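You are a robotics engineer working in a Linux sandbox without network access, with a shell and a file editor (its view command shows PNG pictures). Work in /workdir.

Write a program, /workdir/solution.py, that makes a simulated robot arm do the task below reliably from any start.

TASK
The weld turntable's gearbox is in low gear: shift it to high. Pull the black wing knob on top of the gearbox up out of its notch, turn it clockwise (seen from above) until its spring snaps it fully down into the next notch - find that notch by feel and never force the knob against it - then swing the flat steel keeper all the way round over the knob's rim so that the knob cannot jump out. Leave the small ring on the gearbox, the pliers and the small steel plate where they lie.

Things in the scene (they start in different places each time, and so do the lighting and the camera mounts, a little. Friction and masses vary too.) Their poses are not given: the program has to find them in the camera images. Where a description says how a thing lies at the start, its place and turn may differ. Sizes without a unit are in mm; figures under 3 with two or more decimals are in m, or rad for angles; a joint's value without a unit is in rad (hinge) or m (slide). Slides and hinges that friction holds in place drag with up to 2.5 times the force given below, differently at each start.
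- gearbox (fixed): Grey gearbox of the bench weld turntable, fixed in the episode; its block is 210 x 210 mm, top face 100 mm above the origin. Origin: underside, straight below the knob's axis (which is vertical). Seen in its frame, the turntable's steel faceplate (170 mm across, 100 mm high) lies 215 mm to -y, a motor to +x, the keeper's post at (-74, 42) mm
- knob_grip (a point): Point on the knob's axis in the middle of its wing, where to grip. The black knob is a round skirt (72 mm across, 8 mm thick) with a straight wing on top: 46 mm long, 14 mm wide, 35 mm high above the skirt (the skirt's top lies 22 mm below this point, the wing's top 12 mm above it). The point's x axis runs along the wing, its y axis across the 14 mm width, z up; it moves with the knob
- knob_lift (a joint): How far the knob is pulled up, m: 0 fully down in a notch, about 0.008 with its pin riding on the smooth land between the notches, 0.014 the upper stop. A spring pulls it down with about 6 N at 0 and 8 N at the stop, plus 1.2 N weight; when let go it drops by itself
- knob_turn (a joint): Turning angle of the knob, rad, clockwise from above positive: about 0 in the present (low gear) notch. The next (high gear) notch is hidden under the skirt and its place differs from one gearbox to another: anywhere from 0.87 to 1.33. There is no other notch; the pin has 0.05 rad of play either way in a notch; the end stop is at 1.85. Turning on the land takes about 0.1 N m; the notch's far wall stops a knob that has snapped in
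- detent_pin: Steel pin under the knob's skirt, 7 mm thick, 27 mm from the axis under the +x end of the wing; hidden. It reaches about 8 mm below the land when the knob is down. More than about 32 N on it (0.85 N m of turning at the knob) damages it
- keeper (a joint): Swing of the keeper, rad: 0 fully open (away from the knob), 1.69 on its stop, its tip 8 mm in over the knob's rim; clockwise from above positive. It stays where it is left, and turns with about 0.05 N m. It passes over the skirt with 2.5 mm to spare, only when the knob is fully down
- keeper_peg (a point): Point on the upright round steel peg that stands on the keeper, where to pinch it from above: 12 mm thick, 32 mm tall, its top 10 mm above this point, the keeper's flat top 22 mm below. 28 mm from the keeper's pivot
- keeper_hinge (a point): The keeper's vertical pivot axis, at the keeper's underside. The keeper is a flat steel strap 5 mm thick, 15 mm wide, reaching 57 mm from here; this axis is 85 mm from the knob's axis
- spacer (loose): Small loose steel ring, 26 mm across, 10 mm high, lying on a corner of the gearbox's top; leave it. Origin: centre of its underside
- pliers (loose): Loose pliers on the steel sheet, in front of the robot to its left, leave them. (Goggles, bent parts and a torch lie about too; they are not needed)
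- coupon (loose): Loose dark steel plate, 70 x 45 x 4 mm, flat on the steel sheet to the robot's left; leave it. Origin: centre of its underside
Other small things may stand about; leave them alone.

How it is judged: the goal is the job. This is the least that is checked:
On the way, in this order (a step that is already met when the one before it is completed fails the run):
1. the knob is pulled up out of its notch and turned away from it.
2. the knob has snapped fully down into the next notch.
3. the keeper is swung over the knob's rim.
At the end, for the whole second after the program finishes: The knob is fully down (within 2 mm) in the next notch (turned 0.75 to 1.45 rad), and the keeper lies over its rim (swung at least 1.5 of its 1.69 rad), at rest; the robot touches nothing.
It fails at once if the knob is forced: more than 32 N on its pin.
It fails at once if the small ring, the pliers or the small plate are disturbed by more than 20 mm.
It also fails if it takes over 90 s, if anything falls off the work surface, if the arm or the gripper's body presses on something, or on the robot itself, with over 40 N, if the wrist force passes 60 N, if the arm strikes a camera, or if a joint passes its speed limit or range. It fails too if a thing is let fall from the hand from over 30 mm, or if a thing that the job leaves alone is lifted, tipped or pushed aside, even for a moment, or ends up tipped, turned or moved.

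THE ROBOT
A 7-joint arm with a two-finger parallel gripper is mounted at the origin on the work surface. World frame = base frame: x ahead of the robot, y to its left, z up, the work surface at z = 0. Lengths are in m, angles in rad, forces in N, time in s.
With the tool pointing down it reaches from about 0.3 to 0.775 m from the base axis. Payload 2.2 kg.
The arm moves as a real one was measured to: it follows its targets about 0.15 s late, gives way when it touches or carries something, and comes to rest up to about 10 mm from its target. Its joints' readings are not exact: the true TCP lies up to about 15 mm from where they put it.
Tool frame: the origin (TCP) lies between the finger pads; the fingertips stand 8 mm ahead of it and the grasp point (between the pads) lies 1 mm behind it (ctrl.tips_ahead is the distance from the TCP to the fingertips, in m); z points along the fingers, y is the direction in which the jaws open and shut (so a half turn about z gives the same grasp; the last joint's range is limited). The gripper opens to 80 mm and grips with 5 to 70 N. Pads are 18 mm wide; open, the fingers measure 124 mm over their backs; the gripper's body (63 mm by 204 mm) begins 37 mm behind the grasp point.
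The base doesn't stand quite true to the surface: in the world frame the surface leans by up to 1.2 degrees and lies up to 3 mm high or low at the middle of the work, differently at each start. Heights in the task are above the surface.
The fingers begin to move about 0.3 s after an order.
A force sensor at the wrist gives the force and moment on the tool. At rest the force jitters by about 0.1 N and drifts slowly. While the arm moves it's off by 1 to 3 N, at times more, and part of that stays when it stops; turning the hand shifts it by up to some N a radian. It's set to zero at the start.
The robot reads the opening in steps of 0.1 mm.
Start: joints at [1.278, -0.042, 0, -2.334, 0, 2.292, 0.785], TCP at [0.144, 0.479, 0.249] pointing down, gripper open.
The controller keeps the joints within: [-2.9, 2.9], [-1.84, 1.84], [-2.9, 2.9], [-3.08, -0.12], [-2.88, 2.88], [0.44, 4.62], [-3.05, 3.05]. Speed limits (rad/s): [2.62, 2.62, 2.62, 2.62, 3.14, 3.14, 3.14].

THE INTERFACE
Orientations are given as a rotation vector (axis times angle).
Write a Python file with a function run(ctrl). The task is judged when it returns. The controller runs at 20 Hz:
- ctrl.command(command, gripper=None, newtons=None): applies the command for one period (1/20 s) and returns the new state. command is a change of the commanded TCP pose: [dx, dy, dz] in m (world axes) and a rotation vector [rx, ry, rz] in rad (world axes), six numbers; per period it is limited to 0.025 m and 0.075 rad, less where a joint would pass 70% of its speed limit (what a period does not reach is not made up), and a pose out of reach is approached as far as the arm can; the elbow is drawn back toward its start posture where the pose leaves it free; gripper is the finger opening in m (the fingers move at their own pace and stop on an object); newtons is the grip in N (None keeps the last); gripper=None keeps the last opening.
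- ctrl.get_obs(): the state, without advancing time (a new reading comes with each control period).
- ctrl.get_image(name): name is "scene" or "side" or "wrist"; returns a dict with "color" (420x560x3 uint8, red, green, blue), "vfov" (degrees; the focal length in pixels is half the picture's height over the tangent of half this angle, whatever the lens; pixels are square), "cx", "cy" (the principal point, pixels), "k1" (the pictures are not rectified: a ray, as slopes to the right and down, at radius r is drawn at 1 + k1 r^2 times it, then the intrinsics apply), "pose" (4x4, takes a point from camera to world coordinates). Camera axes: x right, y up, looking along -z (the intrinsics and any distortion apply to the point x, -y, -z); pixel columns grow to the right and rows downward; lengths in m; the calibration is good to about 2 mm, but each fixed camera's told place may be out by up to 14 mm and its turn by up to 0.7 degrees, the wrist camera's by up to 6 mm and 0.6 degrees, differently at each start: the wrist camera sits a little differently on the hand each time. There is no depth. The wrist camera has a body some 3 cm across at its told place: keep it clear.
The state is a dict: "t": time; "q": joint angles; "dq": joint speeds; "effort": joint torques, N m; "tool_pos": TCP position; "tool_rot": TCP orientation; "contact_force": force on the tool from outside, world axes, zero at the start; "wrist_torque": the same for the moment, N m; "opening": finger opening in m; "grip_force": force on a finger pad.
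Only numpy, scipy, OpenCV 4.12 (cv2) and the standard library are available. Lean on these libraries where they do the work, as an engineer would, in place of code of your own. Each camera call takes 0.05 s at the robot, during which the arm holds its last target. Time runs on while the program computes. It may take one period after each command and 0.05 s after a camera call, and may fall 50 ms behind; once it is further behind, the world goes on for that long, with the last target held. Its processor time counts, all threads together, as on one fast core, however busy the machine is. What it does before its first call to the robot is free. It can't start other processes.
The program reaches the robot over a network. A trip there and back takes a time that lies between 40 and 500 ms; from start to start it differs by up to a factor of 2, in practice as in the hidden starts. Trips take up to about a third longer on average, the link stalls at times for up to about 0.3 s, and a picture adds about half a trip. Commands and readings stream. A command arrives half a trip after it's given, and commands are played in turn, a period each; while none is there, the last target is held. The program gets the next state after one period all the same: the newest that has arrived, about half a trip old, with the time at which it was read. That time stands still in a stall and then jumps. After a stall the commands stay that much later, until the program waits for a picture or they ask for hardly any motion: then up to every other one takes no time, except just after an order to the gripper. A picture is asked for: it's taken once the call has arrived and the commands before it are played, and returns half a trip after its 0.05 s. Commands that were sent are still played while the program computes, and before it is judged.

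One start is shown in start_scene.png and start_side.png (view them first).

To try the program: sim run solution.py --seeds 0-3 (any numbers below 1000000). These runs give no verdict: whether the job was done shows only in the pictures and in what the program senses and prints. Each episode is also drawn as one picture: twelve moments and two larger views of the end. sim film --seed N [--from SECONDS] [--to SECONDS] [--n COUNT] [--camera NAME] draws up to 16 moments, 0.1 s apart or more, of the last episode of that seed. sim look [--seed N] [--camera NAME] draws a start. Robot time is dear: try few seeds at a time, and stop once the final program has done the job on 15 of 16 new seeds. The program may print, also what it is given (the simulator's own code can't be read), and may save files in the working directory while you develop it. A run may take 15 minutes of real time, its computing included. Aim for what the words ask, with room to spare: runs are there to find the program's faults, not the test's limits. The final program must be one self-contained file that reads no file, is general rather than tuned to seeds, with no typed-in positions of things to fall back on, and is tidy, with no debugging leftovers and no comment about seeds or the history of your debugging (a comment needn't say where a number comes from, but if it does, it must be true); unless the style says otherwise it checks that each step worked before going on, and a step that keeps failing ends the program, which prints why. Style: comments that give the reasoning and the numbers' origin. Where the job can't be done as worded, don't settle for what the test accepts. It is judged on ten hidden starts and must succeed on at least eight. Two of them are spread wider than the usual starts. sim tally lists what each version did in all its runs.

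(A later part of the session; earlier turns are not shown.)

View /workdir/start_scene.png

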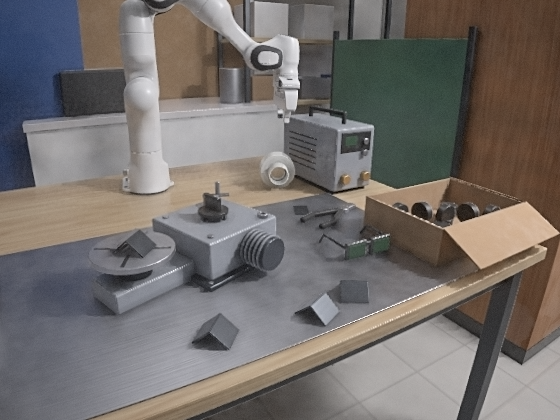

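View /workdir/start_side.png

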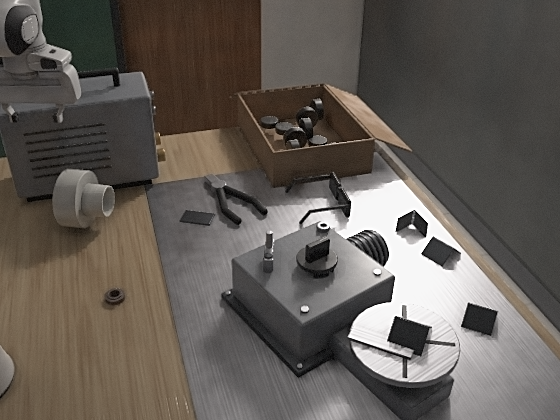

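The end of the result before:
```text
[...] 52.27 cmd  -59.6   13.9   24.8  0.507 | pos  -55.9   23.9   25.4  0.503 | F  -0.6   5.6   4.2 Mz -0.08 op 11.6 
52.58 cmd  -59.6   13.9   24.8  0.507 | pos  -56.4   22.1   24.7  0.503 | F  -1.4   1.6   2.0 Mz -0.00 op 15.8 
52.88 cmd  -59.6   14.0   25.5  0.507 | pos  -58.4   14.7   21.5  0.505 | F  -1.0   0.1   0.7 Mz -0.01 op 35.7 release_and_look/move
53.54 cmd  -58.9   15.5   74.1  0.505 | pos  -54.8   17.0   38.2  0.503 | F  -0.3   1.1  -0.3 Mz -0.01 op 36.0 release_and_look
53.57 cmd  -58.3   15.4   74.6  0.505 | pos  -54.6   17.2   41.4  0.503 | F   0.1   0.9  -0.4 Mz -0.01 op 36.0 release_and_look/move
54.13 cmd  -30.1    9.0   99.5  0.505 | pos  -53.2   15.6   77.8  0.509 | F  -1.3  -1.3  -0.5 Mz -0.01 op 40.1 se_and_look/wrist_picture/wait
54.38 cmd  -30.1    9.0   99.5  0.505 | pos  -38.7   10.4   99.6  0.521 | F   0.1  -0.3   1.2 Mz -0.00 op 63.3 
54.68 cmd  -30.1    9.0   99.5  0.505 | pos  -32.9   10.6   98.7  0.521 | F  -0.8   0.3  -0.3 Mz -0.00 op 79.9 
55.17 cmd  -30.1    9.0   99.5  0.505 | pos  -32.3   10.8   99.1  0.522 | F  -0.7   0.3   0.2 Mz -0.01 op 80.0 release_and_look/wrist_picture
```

View /workdir/pics/film_32_1.png

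```bash
cd /workdir; f=$(sim film --seed 1 --from 44 --to 55 --n 12 --camera wrist | grep -o '/workdir.*png'); cp $f pics/a.png
```

View /workdir/pics/a.png

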